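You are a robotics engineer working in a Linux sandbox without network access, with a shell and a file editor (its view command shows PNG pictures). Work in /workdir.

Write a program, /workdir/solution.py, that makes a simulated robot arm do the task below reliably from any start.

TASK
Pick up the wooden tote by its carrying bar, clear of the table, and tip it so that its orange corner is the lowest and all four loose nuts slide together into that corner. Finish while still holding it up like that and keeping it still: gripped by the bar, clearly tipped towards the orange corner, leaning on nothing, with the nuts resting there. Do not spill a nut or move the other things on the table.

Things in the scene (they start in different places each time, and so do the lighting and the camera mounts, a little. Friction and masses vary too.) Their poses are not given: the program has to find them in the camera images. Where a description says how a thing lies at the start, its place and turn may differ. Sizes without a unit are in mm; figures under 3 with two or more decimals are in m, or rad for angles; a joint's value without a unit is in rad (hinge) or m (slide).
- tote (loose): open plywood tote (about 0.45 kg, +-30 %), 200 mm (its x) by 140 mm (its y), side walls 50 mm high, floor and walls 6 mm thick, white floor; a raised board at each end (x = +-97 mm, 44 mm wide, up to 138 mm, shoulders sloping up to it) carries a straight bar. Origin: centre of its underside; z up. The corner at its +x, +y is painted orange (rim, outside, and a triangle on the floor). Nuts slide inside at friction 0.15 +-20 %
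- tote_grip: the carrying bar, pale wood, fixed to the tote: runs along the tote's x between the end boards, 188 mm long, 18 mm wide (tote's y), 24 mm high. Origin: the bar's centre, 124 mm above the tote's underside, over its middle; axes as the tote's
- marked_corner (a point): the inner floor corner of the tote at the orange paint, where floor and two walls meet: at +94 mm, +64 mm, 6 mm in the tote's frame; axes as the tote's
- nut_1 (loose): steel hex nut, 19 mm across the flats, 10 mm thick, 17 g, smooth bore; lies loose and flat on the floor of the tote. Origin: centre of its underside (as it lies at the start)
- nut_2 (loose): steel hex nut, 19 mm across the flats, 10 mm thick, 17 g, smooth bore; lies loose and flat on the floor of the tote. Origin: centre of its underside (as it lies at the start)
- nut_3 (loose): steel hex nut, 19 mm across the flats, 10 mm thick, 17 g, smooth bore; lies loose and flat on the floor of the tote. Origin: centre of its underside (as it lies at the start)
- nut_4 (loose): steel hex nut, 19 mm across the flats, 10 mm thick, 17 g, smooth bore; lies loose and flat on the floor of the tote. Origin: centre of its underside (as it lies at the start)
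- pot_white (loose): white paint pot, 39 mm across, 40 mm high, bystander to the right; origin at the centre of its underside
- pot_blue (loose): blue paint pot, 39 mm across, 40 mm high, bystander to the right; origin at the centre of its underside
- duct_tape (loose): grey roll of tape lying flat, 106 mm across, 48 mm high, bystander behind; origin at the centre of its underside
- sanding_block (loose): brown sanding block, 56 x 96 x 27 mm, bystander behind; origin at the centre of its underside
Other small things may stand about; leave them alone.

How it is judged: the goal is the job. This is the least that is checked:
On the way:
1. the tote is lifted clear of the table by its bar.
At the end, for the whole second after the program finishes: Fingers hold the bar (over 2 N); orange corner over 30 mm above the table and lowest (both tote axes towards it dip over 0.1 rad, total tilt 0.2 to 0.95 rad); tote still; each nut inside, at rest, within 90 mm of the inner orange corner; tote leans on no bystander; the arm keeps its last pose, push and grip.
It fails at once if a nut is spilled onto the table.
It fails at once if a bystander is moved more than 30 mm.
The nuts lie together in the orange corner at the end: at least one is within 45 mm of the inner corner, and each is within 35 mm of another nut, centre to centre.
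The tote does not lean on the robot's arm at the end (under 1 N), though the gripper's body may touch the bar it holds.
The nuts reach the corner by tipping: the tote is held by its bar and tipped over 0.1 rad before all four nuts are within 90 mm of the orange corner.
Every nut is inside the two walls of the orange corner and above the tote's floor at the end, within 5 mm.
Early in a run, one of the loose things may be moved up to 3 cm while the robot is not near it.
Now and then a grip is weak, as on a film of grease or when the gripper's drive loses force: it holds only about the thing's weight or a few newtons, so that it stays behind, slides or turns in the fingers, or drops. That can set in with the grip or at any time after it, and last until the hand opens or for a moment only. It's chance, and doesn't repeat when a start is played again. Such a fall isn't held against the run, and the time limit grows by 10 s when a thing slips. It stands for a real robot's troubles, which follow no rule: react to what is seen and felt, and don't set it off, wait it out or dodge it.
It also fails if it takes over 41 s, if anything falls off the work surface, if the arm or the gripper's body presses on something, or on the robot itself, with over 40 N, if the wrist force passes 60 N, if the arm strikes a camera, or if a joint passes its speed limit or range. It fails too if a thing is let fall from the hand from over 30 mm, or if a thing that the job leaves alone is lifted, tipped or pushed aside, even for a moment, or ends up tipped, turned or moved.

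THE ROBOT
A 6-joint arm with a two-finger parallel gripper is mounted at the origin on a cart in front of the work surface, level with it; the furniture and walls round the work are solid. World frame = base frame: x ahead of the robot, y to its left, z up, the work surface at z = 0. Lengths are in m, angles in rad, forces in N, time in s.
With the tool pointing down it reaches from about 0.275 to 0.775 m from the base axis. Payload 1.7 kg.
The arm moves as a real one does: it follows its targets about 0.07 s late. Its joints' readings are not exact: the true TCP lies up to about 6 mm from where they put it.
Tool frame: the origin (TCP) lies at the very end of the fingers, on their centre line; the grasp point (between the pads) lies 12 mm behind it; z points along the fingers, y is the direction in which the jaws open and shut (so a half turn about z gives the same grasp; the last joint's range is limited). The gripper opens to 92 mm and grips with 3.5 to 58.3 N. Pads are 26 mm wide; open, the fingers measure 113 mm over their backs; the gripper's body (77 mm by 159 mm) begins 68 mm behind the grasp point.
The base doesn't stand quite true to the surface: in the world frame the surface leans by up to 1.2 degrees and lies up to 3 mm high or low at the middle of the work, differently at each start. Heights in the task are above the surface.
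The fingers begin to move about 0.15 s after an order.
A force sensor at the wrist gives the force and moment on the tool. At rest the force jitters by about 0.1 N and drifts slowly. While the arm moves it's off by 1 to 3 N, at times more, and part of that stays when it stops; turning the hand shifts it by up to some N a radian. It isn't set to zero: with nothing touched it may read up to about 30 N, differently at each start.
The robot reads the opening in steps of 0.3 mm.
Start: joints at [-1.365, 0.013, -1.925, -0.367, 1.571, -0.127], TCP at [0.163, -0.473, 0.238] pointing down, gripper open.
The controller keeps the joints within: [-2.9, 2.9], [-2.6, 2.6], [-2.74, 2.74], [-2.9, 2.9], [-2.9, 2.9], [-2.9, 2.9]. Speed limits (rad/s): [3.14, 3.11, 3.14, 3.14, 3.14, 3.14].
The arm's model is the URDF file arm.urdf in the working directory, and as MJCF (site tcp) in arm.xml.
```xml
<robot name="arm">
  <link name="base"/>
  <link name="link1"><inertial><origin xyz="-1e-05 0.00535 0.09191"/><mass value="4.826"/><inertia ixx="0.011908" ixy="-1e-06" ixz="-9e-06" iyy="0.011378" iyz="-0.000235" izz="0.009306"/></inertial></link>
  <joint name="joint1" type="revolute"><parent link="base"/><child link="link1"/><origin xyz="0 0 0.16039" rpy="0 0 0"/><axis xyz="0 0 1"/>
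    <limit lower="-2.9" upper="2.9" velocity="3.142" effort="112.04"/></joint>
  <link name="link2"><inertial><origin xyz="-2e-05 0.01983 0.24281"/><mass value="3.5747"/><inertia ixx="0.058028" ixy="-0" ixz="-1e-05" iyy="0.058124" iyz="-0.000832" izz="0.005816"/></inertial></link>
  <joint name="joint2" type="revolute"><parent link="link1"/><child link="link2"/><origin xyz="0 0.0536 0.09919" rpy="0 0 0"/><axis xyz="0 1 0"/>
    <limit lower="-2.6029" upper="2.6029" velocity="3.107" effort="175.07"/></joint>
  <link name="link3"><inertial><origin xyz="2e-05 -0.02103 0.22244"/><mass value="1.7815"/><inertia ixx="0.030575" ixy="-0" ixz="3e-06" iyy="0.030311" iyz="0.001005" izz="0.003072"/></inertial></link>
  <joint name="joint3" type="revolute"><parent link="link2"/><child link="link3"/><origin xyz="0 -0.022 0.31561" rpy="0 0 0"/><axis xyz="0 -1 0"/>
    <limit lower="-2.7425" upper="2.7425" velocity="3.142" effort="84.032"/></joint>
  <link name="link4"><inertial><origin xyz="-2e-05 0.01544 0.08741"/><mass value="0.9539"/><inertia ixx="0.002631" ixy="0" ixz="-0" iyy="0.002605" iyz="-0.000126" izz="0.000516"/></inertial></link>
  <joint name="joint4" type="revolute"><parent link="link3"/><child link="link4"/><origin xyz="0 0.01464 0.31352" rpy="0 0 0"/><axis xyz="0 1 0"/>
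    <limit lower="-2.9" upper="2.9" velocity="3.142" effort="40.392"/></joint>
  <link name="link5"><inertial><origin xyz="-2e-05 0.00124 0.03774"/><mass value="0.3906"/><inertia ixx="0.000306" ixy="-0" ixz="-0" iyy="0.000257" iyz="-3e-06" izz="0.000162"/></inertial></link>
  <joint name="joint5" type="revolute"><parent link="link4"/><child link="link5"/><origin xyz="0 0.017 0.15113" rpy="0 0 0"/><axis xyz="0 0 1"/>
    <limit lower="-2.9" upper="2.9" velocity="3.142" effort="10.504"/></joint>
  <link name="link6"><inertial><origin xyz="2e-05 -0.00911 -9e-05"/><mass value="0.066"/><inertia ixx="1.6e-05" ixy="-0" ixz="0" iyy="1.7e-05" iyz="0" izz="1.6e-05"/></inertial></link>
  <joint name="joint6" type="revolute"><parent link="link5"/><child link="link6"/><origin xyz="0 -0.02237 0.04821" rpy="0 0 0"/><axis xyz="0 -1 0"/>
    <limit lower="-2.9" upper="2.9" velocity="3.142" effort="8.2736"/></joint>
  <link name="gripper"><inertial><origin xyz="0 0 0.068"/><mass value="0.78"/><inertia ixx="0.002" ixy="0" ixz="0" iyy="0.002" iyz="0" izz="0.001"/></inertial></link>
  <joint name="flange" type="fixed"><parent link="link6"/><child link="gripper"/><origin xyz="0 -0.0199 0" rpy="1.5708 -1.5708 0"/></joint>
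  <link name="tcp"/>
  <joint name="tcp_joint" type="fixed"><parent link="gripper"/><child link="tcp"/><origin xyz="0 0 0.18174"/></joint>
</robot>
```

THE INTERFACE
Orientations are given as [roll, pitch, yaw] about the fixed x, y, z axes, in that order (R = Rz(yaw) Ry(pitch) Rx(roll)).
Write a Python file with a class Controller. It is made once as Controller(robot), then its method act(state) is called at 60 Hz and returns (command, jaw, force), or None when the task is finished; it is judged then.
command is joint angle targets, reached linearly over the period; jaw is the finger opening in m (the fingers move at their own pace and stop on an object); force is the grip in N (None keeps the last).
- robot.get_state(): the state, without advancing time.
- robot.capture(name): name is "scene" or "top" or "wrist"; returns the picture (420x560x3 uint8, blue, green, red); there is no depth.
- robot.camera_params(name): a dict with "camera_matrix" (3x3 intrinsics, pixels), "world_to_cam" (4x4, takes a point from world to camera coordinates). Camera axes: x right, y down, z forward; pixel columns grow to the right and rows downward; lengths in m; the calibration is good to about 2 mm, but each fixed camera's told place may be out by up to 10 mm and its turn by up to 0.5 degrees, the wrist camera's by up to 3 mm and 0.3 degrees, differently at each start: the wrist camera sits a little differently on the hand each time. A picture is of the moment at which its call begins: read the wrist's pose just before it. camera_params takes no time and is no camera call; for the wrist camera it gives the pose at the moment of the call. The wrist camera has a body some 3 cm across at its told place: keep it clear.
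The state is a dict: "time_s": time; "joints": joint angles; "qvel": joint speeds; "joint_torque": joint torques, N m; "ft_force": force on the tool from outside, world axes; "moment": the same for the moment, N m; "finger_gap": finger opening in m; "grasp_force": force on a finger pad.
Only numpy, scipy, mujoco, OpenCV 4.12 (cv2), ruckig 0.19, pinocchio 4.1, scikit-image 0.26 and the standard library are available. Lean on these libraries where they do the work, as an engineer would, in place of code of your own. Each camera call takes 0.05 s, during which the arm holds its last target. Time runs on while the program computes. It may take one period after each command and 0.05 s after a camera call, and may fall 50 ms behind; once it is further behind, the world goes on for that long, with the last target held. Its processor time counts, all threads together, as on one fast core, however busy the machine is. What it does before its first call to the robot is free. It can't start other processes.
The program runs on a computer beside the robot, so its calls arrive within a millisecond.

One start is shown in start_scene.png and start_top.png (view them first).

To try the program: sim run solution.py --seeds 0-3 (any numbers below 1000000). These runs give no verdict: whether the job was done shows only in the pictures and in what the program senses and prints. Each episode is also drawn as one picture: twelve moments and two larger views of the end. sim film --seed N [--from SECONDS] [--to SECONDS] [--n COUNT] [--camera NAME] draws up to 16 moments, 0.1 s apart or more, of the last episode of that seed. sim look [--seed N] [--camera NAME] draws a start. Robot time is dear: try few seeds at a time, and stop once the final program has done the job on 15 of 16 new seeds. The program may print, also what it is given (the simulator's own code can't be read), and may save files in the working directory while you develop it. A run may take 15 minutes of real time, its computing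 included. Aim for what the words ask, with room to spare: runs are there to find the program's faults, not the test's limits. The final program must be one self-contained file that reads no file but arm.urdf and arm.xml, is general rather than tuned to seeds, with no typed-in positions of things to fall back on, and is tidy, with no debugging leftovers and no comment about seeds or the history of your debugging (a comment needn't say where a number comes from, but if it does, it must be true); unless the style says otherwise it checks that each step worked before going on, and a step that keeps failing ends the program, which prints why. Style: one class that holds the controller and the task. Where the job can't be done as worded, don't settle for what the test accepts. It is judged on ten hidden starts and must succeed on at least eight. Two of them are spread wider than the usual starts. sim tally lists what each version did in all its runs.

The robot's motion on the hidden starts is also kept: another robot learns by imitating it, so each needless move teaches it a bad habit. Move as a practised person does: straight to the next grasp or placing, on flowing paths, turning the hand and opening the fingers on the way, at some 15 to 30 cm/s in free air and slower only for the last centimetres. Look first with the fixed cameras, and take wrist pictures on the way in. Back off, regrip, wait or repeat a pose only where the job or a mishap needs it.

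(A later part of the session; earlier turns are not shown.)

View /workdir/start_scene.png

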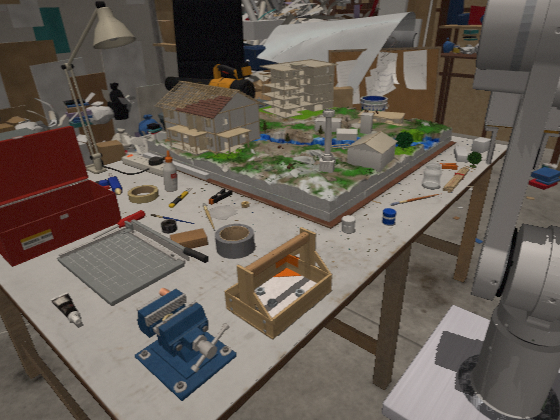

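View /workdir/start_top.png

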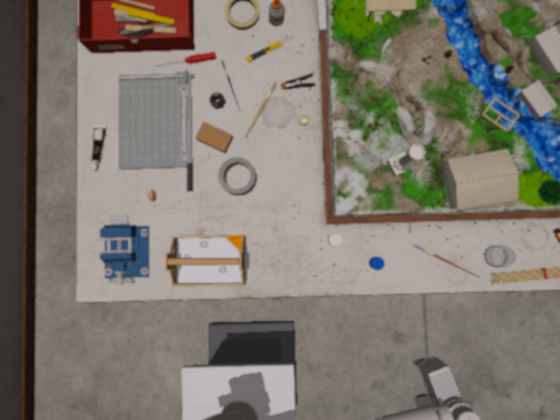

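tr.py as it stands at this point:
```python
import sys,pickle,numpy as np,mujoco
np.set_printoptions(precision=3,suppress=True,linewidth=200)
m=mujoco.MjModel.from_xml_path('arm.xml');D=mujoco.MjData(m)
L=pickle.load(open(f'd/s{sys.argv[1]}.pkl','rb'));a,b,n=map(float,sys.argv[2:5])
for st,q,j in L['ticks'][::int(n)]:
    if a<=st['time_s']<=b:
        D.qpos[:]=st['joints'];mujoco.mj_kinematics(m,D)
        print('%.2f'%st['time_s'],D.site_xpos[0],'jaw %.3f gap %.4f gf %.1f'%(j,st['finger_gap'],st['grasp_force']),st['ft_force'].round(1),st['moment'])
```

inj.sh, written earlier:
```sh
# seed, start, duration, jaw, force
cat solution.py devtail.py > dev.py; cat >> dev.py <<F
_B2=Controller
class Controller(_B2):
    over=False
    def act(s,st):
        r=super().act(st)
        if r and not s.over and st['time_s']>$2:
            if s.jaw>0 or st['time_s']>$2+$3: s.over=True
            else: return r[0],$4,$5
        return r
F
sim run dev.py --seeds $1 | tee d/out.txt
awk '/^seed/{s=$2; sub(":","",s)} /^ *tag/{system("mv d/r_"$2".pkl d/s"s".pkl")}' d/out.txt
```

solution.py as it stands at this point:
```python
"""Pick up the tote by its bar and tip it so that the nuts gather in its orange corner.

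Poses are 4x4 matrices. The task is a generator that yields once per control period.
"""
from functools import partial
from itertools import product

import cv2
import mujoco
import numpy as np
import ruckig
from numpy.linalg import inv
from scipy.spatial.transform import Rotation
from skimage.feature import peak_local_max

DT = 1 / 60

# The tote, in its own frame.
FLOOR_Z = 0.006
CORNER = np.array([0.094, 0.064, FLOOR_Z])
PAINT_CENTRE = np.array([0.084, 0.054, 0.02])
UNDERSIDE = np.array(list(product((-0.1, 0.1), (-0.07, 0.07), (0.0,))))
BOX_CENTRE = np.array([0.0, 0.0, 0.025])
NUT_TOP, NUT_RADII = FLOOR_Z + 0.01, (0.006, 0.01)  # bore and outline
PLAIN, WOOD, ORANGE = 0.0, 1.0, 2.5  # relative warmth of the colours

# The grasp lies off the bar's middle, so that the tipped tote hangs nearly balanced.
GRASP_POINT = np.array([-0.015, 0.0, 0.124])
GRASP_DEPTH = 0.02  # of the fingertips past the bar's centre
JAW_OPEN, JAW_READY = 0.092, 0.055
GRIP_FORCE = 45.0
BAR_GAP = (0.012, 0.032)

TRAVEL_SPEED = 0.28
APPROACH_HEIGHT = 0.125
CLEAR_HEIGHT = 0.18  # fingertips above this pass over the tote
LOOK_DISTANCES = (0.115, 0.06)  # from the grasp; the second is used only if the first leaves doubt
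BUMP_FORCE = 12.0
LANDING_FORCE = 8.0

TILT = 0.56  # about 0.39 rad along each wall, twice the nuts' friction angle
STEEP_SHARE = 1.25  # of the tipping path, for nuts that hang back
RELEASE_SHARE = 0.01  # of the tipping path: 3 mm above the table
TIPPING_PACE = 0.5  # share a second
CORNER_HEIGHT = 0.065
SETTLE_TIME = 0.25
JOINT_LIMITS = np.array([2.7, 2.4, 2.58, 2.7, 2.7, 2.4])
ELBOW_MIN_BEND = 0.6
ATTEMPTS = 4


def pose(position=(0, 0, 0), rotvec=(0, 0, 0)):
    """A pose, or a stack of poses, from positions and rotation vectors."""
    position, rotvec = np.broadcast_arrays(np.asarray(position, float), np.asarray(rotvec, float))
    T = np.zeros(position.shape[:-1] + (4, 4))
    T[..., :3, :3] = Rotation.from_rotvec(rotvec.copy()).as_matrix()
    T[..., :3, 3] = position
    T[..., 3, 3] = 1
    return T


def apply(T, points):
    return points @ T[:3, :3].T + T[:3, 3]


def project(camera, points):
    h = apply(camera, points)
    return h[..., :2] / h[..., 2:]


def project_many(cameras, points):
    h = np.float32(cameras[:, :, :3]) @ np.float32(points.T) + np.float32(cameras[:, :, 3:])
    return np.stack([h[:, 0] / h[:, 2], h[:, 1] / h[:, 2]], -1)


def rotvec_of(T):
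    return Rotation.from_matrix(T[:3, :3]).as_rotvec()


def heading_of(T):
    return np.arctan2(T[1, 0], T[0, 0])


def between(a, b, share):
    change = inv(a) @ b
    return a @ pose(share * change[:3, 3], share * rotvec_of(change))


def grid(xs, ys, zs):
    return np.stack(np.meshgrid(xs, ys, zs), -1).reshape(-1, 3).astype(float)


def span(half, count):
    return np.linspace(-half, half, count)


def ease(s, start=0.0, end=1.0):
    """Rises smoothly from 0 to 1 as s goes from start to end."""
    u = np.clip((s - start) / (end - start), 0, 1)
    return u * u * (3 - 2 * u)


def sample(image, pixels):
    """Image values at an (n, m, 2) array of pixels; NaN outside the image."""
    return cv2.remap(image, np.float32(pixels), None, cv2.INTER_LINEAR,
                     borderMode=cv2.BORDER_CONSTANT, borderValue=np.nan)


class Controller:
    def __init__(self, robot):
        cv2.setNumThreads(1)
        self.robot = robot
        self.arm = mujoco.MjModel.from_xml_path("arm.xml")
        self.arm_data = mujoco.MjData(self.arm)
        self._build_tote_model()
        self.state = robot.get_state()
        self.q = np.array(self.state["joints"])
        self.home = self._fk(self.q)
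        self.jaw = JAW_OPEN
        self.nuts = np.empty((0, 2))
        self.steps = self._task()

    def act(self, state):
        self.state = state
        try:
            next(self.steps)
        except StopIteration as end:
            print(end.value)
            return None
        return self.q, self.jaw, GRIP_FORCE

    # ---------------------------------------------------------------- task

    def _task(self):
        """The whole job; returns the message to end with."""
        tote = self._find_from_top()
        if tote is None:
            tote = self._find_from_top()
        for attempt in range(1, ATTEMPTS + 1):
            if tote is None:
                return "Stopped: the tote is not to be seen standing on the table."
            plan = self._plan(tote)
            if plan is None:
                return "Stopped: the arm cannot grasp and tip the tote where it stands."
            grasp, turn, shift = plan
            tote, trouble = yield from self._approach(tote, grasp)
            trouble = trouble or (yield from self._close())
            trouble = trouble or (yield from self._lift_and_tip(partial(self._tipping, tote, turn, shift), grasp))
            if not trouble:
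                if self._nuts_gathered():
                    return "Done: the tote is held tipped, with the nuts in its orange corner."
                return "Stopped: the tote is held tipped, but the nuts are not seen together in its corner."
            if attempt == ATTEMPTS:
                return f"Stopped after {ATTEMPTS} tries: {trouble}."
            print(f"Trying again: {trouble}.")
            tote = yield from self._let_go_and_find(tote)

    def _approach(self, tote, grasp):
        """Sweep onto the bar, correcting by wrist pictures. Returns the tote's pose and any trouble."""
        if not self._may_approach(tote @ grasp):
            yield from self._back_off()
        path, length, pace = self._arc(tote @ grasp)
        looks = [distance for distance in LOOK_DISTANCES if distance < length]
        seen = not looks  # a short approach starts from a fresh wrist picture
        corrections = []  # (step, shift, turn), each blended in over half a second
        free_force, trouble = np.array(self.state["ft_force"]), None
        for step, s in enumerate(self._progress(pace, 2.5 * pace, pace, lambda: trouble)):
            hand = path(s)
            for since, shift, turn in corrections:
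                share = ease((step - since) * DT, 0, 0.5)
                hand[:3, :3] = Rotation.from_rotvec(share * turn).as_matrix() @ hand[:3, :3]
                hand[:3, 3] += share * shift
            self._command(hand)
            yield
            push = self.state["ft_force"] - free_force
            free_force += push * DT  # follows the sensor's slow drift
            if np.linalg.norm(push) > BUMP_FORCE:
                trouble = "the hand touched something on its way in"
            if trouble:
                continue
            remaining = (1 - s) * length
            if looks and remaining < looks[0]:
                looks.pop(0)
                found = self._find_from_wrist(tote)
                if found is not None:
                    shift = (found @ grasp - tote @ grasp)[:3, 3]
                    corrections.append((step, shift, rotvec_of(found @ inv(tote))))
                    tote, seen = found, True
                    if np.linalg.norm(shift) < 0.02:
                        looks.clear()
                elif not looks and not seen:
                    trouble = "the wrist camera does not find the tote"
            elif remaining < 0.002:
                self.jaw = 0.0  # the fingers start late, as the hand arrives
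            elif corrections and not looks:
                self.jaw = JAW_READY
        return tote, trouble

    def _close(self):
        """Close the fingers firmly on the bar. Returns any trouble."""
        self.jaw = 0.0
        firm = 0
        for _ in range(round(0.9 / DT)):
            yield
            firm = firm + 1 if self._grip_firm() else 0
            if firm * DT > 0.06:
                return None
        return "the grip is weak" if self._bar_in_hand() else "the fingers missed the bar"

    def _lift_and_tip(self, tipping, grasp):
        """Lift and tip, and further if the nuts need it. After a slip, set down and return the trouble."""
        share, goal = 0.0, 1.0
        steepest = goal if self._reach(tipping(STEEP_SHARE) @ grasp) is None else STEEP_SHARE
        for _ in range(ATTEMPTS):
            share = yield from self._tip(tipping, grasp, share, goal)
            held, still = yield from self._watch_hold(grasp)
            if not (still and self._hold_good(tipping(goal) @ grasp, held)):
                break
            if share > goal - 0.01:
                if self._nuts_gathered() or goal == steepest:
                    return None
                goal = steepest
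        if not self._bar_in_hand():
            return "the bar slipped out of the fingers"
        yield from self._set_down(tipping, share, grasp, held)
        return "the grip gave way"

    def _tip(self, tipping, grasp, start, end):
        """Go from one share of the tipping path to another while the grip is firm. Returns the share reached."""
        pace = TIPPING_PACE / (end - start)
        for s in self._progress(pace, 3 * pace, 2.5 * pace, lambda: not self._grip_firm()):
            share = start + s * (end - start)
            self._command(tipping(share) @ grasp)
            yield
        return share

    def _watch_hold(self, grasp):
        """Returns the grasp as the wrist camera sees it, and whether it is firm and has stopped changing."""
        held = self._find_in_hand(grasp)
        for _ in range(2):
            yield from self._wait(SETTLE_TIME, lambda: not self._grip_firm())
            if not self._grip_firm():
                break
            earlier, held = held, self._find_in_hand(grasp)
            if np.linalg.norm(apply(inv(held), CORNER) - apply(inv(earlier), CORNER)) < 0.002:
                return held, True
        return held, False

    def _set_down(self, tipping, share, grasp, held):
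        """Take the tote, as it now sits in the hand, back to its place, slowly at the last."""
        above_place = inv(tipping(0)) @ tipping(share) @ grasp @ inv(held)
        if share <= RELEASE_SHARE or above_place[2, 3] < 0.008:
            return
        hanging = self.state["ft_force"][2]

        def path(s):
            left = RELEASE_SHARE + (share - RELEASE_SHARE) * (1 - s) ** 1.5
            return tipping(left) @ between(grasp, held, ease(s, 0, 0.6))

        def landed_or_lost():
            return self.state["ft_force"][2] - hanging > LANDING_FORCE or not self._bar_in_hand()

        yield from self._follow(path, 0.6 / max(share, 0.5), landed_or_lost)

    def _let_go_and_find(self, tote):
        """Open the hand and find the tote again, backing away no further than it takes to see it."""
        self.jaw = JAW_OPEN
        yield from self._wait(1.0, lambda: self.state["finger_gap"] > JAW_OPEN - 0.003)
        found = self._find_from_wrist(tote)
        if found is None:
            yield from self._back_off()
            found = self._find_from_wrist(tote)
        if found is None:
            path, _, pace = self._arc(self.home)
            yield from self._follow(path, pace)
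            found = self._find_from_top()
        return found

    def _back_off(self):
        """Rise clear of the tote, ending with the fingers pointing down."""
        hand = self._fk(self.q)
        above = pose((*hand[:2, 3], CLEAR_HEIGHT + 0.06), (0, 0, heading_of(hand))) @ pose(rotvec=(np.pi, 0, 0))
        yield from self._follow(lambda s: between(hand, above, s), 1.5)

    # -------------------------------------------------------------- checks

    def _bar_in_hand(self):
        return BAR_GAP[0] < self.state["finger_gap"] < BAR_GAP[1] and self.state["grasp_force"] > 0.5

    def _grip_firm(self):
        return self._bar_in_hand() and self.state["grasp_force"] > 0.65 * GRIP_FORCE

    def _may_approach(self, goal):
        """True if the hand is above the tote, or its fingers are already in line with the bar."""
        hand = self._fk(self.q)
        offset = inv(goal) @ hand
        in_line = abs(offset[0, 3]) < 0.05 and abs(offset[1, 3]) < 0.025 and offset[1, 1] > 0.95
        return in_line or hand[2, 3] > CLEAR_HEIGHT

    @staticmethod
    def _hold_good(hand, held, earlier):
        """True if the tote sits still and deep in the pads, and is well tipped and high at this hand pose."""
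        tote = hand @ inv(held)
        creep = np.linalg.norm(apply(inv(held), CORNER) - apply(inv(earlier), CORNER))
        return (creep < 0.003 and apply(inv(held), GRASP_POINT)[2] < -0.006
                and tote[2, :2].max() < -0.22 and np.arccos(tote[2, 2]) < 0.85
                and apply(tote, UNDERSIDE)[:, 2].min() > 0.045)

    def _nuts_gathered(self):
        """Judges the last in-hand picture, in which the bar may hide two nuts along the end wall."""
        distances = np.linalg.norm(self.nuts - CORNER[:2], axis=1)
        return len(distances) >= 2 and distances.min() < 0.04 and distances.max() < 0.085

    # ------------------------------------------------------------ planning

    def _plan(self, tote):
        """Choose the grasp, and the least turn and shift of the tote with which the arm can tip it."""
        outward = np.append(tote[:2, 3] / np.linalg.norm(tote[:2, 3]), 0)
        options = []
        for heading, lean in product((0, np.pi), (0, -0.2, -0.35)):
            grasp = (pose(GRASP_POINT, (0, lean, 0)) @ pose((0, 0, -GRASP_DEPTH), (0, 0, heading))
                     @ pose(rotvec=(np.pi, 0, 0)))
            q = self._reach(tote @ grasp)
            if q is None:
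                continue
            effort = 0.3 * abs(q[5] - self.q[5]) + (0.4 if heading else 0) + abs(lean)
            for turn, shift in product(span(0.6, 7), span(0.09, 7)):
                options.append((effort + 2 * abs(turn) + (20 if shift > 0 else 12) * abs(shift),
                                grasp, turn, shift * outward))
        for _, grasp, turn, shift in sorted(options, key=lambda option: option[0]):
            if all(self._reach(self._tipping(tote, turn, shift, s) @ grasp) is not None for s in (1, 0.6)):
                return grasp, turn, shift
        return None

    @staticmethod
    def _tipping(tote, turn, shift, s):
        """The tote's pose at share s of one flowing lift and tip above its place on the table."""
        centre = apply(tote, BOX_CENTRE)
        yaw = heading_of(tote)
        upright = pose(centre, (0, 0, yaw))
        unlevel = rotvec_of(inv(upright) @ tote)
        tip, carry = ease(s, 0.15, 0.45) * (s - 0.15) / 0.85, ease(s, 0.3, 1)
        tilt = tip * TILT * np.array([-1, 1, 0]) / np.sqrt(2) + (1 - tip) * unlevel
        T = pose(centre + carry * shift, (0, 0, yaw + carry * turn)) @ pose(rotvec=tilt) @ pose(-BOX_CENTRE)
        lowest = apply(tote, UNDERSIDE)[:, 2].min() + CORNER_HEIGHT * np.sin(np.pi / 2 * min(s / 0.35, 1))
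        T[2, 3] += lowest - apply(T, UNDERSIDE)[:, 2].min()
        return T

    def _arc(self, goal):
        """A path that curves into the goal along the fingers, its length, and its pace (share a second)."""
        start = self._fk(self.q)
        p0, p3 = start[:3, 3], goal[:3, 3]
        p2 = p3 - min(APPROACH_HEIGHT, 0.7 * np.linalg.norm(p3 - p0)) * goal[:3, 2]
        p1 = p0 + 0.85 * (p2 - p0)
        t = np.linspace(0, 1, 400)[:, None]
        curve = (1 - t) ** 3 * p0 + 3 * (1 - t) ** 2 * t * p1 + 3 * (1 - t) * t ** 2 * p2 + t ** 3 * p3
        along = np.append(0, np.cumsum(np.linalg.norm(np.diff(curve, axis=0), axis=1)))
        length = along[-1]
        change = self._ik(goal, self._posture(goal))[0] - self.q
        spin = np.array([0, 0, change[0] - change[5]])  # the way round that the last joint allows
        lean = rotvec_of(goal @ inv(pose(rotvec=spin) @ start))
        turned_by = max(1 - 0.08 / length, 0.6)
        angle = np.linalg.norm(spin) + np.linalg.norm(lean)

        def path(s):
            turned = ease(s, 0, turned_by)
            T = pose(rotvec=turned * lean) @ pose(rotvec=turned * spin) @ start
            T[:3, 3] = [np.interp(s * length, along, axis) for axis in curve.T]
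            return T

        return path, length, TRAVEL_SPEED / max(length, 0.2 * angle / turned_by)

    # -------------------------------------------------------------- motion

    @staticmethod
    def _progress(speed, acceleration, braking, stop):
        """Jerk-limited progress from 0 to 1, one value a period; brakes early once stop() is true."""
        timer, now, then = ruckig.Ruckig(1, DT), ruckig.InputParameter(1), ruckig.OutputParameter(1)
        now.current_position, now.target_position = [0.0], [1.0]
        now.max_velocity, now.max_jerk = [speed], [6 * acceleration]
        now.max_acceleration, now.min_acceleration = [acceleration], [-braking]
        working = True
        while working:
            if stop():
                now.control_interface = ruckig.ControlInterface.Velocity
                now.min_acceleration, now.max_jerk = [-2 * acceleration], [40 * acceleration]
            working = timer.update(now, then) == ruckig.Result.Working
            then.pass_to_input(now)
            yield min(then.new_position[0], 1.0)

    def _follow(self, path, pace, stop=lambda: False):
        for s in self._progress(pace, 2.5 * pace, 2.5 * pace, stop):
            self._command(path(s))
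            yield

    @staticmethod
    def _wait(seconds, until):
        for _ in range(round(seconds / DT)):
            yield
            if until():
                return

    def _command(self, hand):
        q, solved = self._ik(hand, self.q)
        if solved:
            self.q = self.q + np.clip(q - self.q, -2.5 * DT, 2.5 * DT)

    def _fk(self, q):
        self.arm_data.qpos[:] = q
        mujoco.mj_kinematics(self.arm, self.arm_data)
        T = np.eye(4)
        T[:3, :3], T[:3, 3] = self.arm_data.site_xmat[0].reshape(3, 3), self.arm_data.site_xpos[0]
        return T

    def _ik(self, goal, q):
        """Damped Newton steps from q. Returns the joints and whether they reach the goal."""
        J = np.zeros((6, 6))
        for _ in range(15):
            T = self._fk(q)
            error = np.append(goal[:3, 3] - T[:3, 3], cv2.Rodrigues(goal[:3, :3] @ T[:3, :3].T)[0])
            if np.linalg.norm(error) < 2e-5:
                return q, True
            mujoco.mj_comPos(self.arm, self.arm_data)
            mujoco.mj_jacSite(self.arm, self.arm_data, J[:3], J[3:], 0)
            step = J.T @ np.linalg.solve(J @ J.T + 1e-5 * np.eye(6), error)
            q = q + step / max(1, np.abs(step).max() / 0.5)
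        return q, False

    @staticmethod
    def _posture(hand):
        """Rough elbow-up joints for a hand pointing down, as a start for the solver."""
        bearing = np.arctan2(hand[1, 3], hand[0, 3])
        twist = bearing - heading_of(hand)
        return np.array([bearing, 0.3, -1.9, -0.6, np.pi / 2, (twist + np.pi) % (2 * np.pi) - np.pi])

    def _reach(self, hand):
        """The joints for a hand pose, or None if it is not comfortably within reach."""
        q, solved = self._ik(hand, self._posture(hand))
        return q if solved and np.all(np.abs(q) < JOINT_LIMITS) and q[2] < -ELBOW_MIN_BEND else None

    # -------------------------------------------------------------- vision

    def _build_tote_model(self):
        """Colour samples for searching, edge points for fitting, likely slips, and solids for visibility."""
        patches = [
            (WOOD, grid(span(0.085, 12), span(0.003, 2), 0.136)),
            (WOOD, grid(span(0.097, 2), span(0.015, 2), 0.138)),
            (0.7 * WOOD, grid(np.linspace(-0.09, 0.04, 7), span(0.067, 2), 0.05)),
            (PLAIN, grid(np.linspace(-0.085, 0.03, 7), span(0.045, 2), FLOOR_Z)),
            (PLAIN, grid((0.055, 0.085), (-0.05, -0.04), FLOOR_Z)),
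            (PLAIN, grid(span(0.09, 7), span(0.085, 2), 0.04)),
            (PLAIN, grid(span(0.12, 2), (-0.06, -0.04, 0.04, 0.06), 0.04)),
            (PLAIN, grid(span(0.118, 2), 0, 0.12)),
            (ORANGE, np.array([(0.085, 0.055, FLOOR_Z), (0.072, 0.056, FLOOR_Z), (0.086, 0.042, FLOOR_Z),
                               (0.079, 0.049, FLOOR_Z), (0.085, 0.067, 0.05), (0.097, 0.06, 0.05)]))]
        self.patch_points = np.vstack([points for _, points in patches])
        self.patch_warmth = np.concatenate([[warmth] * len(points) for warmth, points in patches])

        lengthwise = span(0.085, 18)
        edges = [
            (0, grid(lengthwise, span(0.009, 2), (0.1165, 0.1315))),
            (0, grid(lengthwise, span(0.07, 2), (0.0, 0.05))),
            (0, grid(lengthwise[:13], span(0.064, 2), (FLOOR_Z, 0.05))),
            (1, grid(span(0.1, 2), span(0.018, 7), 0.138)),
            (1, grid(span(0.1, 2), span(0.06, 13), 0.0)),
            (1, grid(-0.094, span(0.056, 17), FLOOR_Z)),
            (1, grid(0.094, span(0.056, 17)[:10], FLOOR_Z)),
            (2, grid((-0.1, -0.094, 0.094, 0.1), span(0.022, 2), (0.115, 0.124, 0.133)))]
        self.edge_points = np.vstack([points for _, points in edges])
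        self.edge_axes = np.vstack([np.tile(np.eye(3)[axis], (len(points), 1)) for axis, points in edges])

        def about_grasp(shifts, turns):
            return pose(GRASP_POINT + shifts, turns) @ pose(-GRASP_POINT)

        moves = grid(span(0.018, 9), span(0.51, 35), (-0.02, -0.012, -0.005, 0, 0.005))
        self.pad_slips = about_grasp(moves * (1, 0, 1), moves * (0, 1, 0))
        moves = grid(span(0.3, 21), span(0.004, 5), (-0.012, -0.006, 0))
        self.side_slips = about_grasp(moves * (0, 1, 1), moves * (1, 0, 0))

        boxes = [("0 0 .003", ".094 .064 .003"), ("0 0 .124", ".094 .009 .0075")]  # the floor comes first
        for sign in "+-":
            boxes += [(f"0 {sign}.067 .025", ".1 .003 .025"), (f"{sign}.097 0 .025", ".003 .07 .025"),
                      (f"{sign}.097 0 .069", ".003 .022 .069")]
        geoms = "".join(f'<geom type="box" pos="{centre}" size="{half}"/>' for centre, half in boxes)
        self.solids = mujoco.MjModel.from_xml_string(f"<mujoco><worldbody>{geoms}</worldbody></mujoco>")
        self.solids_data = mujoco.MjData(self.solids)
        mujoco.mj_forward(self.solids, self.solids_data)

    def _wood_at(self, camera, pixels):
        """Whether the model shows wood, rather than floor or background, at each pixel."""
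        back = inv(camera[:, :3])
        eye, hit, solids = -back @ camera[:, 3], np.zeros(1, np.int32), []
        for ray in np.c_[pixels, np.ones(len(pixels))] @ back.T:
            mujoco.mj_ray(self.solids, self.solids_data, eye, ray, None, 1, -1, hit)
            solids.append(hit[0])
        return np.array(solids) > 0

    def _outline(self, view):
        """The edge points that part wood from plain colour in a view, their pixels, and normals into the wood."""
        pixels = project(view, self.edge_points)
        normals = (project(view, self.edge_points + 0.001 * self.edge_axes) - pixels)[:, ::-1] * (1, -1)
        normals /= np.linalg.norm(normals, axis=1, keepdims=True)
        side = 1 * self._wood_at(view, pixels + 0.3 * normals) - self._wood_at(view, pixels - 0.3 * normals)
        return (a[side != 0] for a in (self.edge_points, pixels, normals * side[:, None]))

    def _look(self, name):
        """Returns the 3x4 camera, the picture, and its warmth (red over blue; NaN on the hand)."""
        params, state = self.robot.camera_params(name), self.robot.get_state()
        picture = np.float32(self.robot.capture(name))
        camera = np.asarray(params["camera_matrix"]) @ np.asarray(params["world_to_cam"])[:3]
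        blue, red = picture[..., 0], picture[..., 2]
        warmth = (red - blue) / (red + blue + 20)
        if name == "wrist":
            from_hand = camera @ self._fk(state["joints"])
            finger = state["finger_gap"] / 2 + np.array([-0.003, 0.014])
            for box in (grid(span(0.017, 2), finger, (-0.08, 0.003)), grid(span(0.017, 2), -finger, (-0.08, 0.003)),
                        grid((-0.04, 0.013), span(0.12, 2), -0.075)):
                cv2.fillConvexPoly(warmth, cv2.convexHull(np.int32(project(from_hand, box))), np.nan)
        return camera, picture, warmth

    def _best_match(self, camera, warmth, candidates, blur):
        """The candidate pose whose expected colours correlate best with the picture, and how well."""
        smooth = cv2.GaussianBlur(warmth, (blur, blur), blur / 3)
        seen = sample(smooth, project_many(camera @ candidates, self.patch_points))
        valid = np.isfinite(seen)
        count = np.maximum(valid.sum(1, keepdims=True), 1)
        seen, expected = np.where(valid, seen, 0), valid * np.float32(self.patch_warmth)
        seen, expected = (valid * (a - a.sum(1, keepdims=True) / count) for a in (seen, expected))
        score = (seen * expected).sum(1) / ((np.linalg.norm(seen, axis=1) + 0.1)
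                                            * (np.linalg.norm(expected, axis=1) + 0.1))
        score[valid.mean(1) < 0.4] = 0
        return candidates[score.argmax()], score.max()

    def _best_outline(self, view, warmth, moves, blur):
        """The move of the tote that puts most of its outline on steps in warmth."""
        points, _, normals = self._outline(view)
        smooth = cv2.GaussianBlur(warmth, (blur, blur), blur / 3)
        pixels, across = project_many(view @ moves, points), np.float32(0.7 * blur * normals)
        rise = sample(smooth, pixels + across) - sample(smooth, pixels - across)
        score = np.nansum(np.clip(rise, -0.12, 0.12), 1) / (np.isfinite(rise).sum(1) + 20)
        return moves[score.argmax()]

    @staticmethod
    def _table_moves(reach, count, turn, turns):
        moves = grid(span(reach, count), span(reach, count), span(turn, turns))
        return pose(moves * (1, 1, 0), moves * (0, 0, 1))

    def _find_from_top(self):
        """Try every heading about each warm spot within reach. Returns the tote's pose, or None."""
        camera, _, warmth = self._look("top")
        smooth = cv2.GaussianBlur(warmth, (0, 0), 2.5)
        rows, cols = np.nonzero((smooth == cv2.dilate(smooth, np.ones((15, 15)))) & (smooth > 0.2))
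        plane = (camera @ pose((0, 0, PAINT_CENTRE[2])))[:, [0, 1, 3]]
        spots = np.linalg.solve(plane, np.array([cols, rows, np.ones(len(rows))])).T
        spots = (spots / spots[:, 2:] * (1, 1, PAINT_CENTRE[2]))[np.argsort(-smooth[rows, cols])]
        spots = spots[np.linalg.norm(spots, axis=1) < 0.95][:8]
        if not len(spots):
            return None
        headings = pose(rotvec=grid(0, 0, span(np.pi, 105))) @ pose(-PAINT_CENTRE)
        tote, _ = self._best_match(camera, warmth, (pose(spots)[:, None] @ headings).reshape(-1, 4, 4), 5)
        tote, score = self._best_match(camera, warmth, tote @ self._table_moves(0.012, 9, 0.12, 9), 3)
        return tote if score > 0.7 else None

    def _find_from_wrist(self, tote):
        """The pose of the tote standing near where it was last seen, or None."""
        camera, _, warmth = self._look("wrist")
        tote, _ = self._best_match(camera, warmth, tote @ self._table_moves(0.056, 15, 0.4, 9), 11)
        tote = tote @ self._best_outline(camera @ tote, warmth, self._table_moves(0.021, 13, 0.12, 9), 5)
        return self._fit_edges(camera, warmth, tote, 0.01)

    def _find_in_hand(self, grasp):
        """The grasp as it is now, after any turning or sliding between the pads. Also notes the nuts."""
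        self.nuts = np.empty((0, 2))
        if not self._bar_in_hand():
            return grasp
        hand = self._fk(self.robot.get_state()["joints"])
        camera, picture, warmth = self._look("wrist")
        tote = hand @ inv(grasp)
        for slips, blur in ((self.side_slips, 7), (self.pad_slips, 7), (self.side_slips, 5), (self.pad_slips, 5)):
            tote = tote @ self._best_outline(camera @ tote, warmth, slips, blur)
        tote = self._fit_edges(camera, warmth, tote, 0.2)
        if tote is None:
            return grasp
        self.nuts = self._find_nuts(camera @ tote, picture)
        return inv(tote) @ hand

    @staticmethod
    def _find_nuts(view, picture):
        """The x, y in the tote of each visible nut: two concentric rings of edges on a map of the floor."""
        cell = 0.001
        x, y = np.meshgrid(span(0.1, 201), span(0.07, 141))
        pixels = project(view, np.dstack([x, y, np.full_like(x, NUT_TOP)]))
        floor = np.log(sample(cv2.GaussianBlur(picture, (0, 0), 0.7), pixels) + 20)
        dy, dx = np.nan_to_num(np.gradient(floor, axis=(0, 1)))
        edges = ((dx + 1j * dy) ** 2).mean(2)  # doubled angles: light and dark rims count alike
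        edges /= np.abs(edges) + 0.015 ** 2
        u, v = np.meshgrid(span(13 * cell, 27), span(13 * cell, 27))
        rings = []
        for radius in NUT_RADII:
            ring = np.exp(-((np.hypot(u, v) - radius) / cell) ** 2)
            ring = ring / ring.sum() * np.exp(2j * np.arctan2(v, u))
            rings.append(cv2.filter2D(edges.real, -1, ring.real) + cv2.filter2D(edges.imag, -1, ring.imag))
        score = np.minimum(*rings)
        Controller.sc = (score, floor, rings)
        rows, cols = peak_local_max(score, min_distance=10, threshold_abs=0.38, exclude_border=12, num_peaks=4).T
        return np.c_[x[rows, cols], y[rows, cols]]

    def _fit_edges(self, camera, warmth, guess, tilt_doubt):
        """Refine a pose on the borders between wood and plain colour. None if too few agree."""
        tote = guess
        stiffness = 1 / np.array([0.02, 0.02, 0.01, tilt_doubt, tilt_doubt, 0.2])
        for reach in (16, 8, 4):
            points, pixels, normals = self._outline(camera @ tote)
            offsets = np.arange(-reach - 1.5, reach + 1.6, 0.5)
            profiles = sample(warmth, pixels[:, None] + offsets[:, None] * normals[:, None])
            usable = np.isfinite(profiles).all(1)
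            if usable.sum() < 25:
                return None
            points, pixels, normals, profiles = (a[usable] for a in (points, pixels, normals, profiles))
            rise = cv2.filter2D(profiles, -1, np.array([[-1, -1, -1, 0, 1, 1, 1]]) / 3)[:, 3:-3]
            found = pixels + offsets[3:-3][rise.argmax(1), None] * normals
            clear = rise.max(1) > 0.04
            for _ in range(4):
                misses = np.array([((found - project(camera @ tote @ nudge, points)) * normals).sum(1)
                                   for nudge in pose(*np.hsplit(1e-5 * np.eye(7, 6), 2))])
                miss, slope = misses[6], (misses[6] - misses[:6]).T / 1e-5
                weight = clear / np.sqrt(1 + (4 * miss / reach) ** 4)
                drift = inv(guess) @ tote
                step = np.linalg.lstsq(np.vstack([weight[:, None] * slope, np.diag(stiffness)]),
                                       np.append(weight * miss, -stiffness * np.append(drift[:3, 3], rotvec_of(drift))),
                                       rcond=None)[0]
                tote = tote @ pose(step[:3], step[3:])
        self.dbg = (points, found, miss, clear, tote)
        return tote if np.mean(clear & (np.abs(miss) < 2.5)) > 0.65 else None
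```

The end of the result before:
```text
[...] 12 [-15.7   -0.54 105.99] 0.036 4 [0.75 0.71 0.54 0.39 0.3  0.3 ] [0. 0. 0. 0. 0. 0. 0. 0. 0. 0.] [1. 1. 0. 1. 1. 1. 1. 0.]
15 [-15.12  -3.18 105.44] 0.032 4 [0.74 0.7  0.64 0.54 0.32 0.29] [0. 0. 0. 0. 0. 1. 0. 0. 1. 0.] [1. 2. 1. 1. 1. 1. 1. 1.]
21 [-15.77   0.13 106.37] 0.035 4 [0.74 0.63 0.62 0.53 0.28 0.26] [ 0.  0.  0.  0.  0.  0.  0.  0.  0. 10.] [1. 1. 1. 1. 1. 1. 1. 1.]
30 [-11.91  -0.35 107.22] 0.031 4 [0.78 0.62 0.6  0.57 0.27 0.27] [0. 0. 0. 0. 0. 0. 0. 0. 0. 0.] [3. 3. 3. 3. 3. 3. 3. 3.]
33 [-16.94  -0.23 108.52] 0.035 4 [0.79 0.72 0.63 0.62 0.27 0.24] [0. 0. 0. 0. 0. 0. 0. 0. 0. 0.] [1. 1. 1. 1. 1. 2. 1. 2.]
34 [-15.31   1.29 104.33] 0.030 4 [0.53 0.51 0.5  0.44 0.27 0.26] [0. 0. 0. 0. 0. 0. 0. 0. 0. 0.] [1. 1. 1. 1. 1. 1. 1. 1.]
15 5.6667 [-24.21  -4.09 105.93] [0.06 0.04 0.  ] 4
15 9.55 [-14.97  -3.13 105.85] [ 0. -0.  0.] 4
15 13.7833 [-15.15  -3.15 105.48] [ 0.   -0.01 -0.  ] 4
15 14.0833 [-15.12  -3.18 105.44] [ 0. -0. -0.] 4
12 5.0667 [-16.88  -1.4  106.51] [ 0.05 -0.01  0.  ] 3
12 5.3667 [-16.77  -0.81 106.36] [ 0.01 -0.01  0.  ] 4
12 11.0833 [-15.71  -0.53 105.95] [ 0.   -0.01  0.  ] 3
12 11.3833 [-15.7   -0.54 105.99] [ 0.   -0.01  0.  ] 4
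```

```bash
cd /workdir; cat > ed.py <<'E'
s=open('solution.py').read()
def R(a,b):
    global s
    assert a in s,a
    s=s.replace(a,b)
R("def _hold_good(hand, held, earlier)","def _hold_good(hand, held)")
R("sits still and deep","sits deep")
R("        creep = np.linalg.norm(apply(inv(held), CORNER) - apply(inv(earlier), CORNER))\n","")
R("creep < 0.003 and ","")
R("CORNER)) < 0.002","CORNER)) < 0.003")
open('solution.py','w').write(s)
E
python3 ed.py; bash inj.sh 11 5.4 0.9 0.021 3.5; bash inj.sh 19 5.6 9 0.0 3.5;  bash inj.sh 13 4.8 0.12 0.0 3.5; bash inj.sh 14 5.5 0.4 0.034 3.5
```

```text
seed 11: ran (12.93 s)
  peaks (forces smoothed over 0.04 s; joint_speed as a share of its limit): {'wrist_N': 7.21, 'joint_speed': 0.71}
  printed:
    tag 1166117
    top [0.4519 0.026 ] yaw -1.57 plan (array([1., 0., 0.]), (np.float64(0.0), array([0., 0., 0.])))
    t 2.28 tote [ 0.4711  0.0248 -0.0032] yaw -1.57 dip [0.01  0.002] low -0.004 tcp [ 0.0364 -0.0524  0.2075]
    t 5.67 tote [0.4913 0.0306 0.1014] yaw -1.60 dip [0.304 0.083] low 0.066 tcp [-0.019  -0.0026  0.1122]
       nuts [14. 31. 49. 69.] cpu 0.033
    Trying again: the grip gave way.
    t 6.85 tote [ 0.4604  0.0302 -0.0029] yaw -1.75 dip [ 0.005 -0.02 ] low -0.005 tcp [0.0043 0.0366 0.2088]
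    top [0.4604 0.0302] yaw -1.75 plan (array([1., 0., 0.]), (np.float64(0.0), array([0., 0., 0.])))
    t 7.17 tote [ 0.4604  0.0302 -0.0031] yaw -1.75 dip [ 0.003 -0.021] low -0.005 tcp [0.0033 0.0366 0.207 ]
    t 11.28 tote [0.4517 0.0464 0.1219] yaw -1.85 dip [0.426 0.378] low 0.055 tcp [-0.0163  0.0005  0.1069]
       nuts [32. 14. 34. 53.] cpu 0.030
    t 11.58 tote [0.452  0.046  0.1222] yaw -1.85 dip [0.427 0.378] low 0.055 tcp [-0.0163  0.0005  0.107 ]
       nuts [32. 14. 34. 52.] cpu 0.029
    Done: the tote is held tipped, with the nuts in its orange corner.
seed 11 drawn, picture: /workdir/pics/film_20_11.png
1 run
seed 19: ran (12.72 s)
  peaks (forces smoothed over 0.04 s; joint_speed as a share of its limit): {'wrist_N': 6.71, 'joint_speed': 0.52}
  printed:
    tag 980266
    top [ 0.5098 -0.0145] yaw -2.87 plan (array([-1.,  0.,  0.]), (np.float64(0.0), array([ 0., -0.,  0.])))
    t 2.27 tote [ 0.5067 -0.0228  0.0099] yaw -2.86 dip [ 0.015 -0.008] low 0.008 tcp [0.0307 0.0313 0.1962]
    t 5.80 tote [ 0.5141 -0.0224  0.118 ] yaw -2.93 dip [0.364 0.231] low 0.066 tcp [-0.0206  0.001   0.1151]
       nuts [14. 77. 34. 54.] cpu 0.040
    Trying again: the grip gave way.
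    t 6.75 tote [ 0.5123 -0.0468  0.0044] yaw -2.84 dip [0.03 0.  ] low 0.001 tcp [0.0062 0.0034 0.2242]
    top [ 0.5123 -0.0468] yaw -2.84 plan (array([-1.,  0.,  0.]), (np.float64(0.0), array([ 0., -0.,  0.])))
    t 7.08 tote [ 0.5124 -0.0472  0.0042] yaw -2.84 dip [0.032 0.   ] low 0.001 tcp [0.0027 0.0034 0.2208]
    t 11.07 tote [ 0.5171 -0.034   0.1285] yaw -2.92 dip [0.367 0.381] low 0.067 tcp [-0.0139  0.002   0.106 ]
       nuts [15. 75. 34. 53.] cpu 0.041
    t 11.37 tote [ 0.5171 -0.0337  0.1286] yaw -2.92 dip [0.368 0.382] low 0.066 tcp [-0.014  0.002  0.106]
       nuts [14. 75. 34. 53.] cpu 0.040
    Done: the tote is held tipped, with the nuts in its orange corner.
seed 19 drawn, picture: /workdir/pics/film_21_19.png
1 run
seed 13: ran (8.25 s)
  peaks (forces smoothed over 0.04 s; joint_speed as a share of its limit): {'wrist_N': 5.49, 'joint_speed': 0.22}
  printed:
    tag 881812
    top [ 0.5299 -0.0945] yaw -2.72 plan (array([-1.,  0.,  0.]), (np.float64(0.0), array([ 0., -0.,  0.])))
    t 2.12 tote [ 0.5252 -0.1046  0.0066] yaw -2.71 dip [-0.004 -0.001] low 0.006 tcp [0.0354 0.0132 0.1998]
    t 5.07 tote [ 0.5286 -0.0977  0.1075] yaw -2.74 dip [0.243 0.23 ] low 0.068 tcp [-0.0162 -0.0013  0.1068]
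       nuts [30. 68.] cpu 0.033
    t 5.37 tote [ 0.5288 -0.0971  0.1078] yaw -2.74 dip [0.246 0.234] low 0.067 tcp [-0.0162 -0.0012  0.1069]
       nuts [28. 50.] cpu 0.042
    t 6.60 tote [ 0.5308 -0.0934  0.1332] yaw -2.79 dip [0.388 0.374] low 0.070 tcp [-0.0161 -0.0013  0.1065]
       nuts [31. 55.] cpu 0.038
    t 6.90 tote [ 0.5307 -0.093   0.1319] yaw -2.79 dip [0.39  0.376] low 0.068 tcp [-0.0163 -0.0014  0.1066]
       nuts [29. 54.] cpu 0.034
    Done: the tote is held tipped, with the nuts in its orange corner.
seed 13 drawn, picture: /workdir/pics/film_22_13.png
1 run
seed 14: ran (12.58 s)
  peaks (forces smoothed over 0.04 s; joint_speed as a share of its limit): {'wrist_N': 6.29, 'joint_speed': 0.56}
  printed:
    tag 913493
    top [ 0.594  -0.0957] yaw 1.66 plan (array([1., 0., 0.]), (np.float64(0.0), array([ 0., -0.,  0.])))
    t 2.28 tote [ 0.6009 -0.1025  0.0041] yaw 1.67 dip [0.009 0.013] low 0.002 tcp [-0.0442  0.0576  0.2029]
       nuts [] cpu 0.000
    Trying again: the bar slipped out of the fingers.
    t 6.20 tote [ 0.5909 -0.1304  0.0044] yaw 1.29 dip [0.013 0.012] low 0.002 tcp [0.0291 0.0266 0.2191]
    top [ 0.5909 -0.1304] yaw 1.29 plan (array([1., 0., 0.]), (np.float64(0.0), array([ 0., -0.,  0.])))
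    t 6.72 tote [ 0.5909 -0.1311  0.0038] yaw 1.29 dip [0.014 0.013] low 0.001 tcp [0.0181 0.0208 0.2082]
    t 10.93 tote [ 0.5977 -0.1416  0.1297] yaw 1.21 dip [0.381 0.382] low 0.066 tcp [-0.0158  0.0003  0.1047]
       nuts [34. 51. 14. 32.] cpu 0.039
    t 11.23 tote [ 0.5979 -0.1418  0.1294] yaw 1.21 dip [0.383 0.383] low 0.066 tcp [-0.0159  0.0003  0.1049]
       nuts [34. 51. 14. 32.] cpu 0.040
    Done: the tote is held tipped, with the nuts in its orange corner.
seed 14 drawn, picture: /workdir/pics/film_23_14.png
1 run
```

```bash
cd /workdir; python3 off.py 13 19 11 14; python3 tr.py 11 5.4 8.9 6; python3 - <<'E'
import pickle,numpy as np
for s in (11,14,19):
    L=pickle.load(open(f'/workdir/d/s{s}.pkl','rb'));v=np.array([t[0]['qvel'] for t in L['ticks']]);i,j=np.unravel_index(abs(v).argmax(),v.shape);print(s,L['ticks'][i][0]['time_s'],j,v[i,j])
E
```

View /workdir/d/m.png

View /workdir/pics/film_22_13.png

```text
13 [-16.29  -1.36 106.56] 0.112 2 [0.58 0.42 0.31 0.26 0.25 0.25] [0. 0. 0. 0. 0. 0. 0. 0. 0. 0.] [0. 0. 0. 0. 0. 0. 0. 0.]
19 [-14.04   2.01 105.99] 0.033 4 [0.81 0.64 0.64 0.61 0.31 0.27] [0. 1. 0. 0. 1. 1. 1. 1. 1. 1.] [0. 0. 7. 0. 0. 0. 7. 7.]
11 [-16.31   0.54 107.  ] 0.031 4 [0.66 0.6  0.58 0.52 0.28 0.23] [0. 0. 0. 0. 0. 0. 0. 0. 0. 0.] [0. 0. 0. 0. 0. 0. 0. 0.]
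14 [-15.89   0.27 104.86] 0.035 4 [0.66 0.65 0.64 0.57 0.27 0.23] [0. 0. 0. 0. 0. 0. 0. 0. 0. 0.] [1. 1. 1. 1. 1. 1. 1. 1.]
5.40 [0.493 0.019 0.209] jaw 0.000 gap 0.0176 gf 45.0 [-4.2  2.7 -9.3] [-0.484 -0.658 -0.036]
5.50 [0.495 0.018 0.212] jaw 0.000 gap 0.0189 gf 3.5 [-4.6  2.8 -9.6] [-0.484 -0.554 -0.011]
5.60 [0.497 0.016 0.214] jaw 0.000 gap 0.0212 gf 3.5 [-4.5  2.2 -9.6] [-0.559 -0.65  -0.039]
5.75 [0.498 0.014 0.214] jaw 0.000 gap 0.0246 gf 3.5 [-3.8  2.3 -9.6] [-0.598 -0.726 -0.059]
5.85 [0.498 0.014 0.214] jaw 0.000 gap 0.0249 gf 3.6 [-3.8  2.3 -9.3] [-0.56  -0.679 -0.052]
5.95 [0.498 0.014 0.213] jaw 0.000 gap 0.0241 gf 3.6 [-3.6  2.8 -9.7] [-0.511 -0.686 -0.086]
6.05 [0.497 0.012 0.211] jaw 0.000 gap 0.0223 gf 3.6 [-4.2  2.2 -9.9] [-0.561 -0.653 -0.034]
6.15 [0.495 0.013 0.209] jaw 0.000 gap 0.0212 gf 0.2 [-3.9  2.6 -3.5] [-0.188 -0.267 -0.059]
6.25 [0.493 0.015 0.208] jaw 0.000 gap 0.0210 gf 0.0 [-4.4  2.6 -3.5] [-0.127 -0.176 -0.04 ]
6.35 [0.491 0.018 0.207] jaw 0.092 gap 0.0210 gf 0.0 [-4.8  2.5 -3.8] [-0.107 -0.161 -0.043]
6.45 [0.491 0.018 0.206] jaw 0.092 gap 0.0210 gf 0.0 [-4.6  2.6 -3. ] [-0.129 -0.182 -0.041]
6.55 [0.491 0.019 0.206] jaw 0.092 gap 0.0238 gf 0.0 [-4.5  2.8 -3.2] [-0.129 -0.184 -0.033]
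6.65 [0.491 0.019 0.206] jaw 0.092 gap 0.0469 gf 0.0 [-4.5  2.8 -3.4] [-0.127 -0.183 -0.041]
6.75 [0.491 0.019 0.206] jaw 0.092 gap 0.0730 gf 0.0 [-4.6  2.9 -3.1] [-0.124 -0.184 -0.039]
6.85 [0.491 0.019 0.206] jaw 0.092 gap 0.0894 gf 0.0 [-4.4  2.8 -3.5] [-0.123 -0.176 -0.031]
7.00 [0.491 0.019 0.207] jaw 0.092 gap 0.0919 gf 0.0 [-4.2  2.9 -3.5] [-0.127 -0.182 -0.044]
7.10 [0.492 0.02  0.207] jaw 0.092 gap 0.0919 gf 0.0 [-4.5  2.4 -2.8] [-0.128 -0.181 -0.035]
7.25 [0.487 0.023 0.201] jaw 0.055 gap 0.0919 gf 0.0 [-4.3  3.1 -3.6] [-0.126 -0.162 -0.024]
7.35 [0.485 0.025 0.198] jaw 0.055 gap 0.0919 gf 0.0 [-3.5  2.1 -3.9] [-0.143 -0.22  -0.038]
7.45 [0.479 0.031 0.192] jaw 0.055 gap 0.0829 gf 0.0 [-4.3  2.6 -3. ] [-0.103 -0.16  -0.042]
7.55 [0.469 0.037 0.181] jaw 0.055 gap 0.0611 gf 0.0 [-5.5  2.8 -2.8] [-0.026 -0.058 -0.047]
7.65 [0.462 0.043 0.167] jaw 0.055 gap 0.0557 gf 0.0 [-5.1  3.9 -2.8] [ 0.047  0.031 -0.045]
7.75 [0.458 0.045 0.153] jaw 0.055 gap 0.0552 gf 0.0 [-5.3  3.2 -2.9] [ 0.069  0.053 -0.046]
7.85 [0.459 0.045 0.142] jaw 0.055 gap 0.0549 gf 0.0 [-4.6  2.9 -3.4] [ 0.02   0.004 -0.042]
7.95 [0.461 0.045 0.132] jaw 0.055 gap 0.0549 gf 0.0 [-5.1  3.4 -3.2] [ 0.035 -0.012 -0.046]
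8.05 [0.461 0.045 0.123] jaw 0.055 gap 0.0549 gf 0.0 [-5.1  2.4 -3.5] [ 0.027  0.008 -0.049]
8.15 [0.461 0.045 0.116] jaw 0.055 gap 0.0549 gf 0.0 [-4.1  2.9 -3.6] [ 0.037  0.009 -0.05 ]
8.25 [0.461 0.045 0.11 ] jaw 0.055 gap 0.0549 gf 0.0 [-4.9  2.7 -3.5] [ 0.034 -0.006 -0.049]
8.35 [0.461 0.045 0.105] jaw 0.000 gap 0.0549 gf 0.0 [-4.6  2.7 -3.8] [ 0.029  0.008 -0.045]
8.45 [0.461 0.045 0.102] jaw 0.000 gap 0.0549 gf 0.0 [-5.   2.7 -3.5] [ 0.034  0.001 -0.047]
8.55 [0.461 0.045 0.101] jaw 0.000 gap 0.0492 gf 0.0 [-4.7  2.9 -3.5] [ 0.031  0.002 -0.048]
8.65 [0.461 0.045 0.101] jaw 0.000 gap 0.0262 gf 0.0 [-4.8  2.8 -3.6] [ 0.032  0.002 -0.049]
8.75 [0.461 0.045 0.101] jaw 0.000 gap 0.0176 gf 45.0 [-4.   3.2 -3. ] [ 0.101  0.026 -0.053]
8.85 [0.461 0.045 0.101] jaw 0.000 gap 0.0176 gf 45.0 [-4.6  3.  -2.9] [ 0.131  0.045 -0.058]
11 7.55 3 -2.2426445220490585
14 6.9333 3 1.7587374543018095
19 7.3833 4 -1.63913858755374
```

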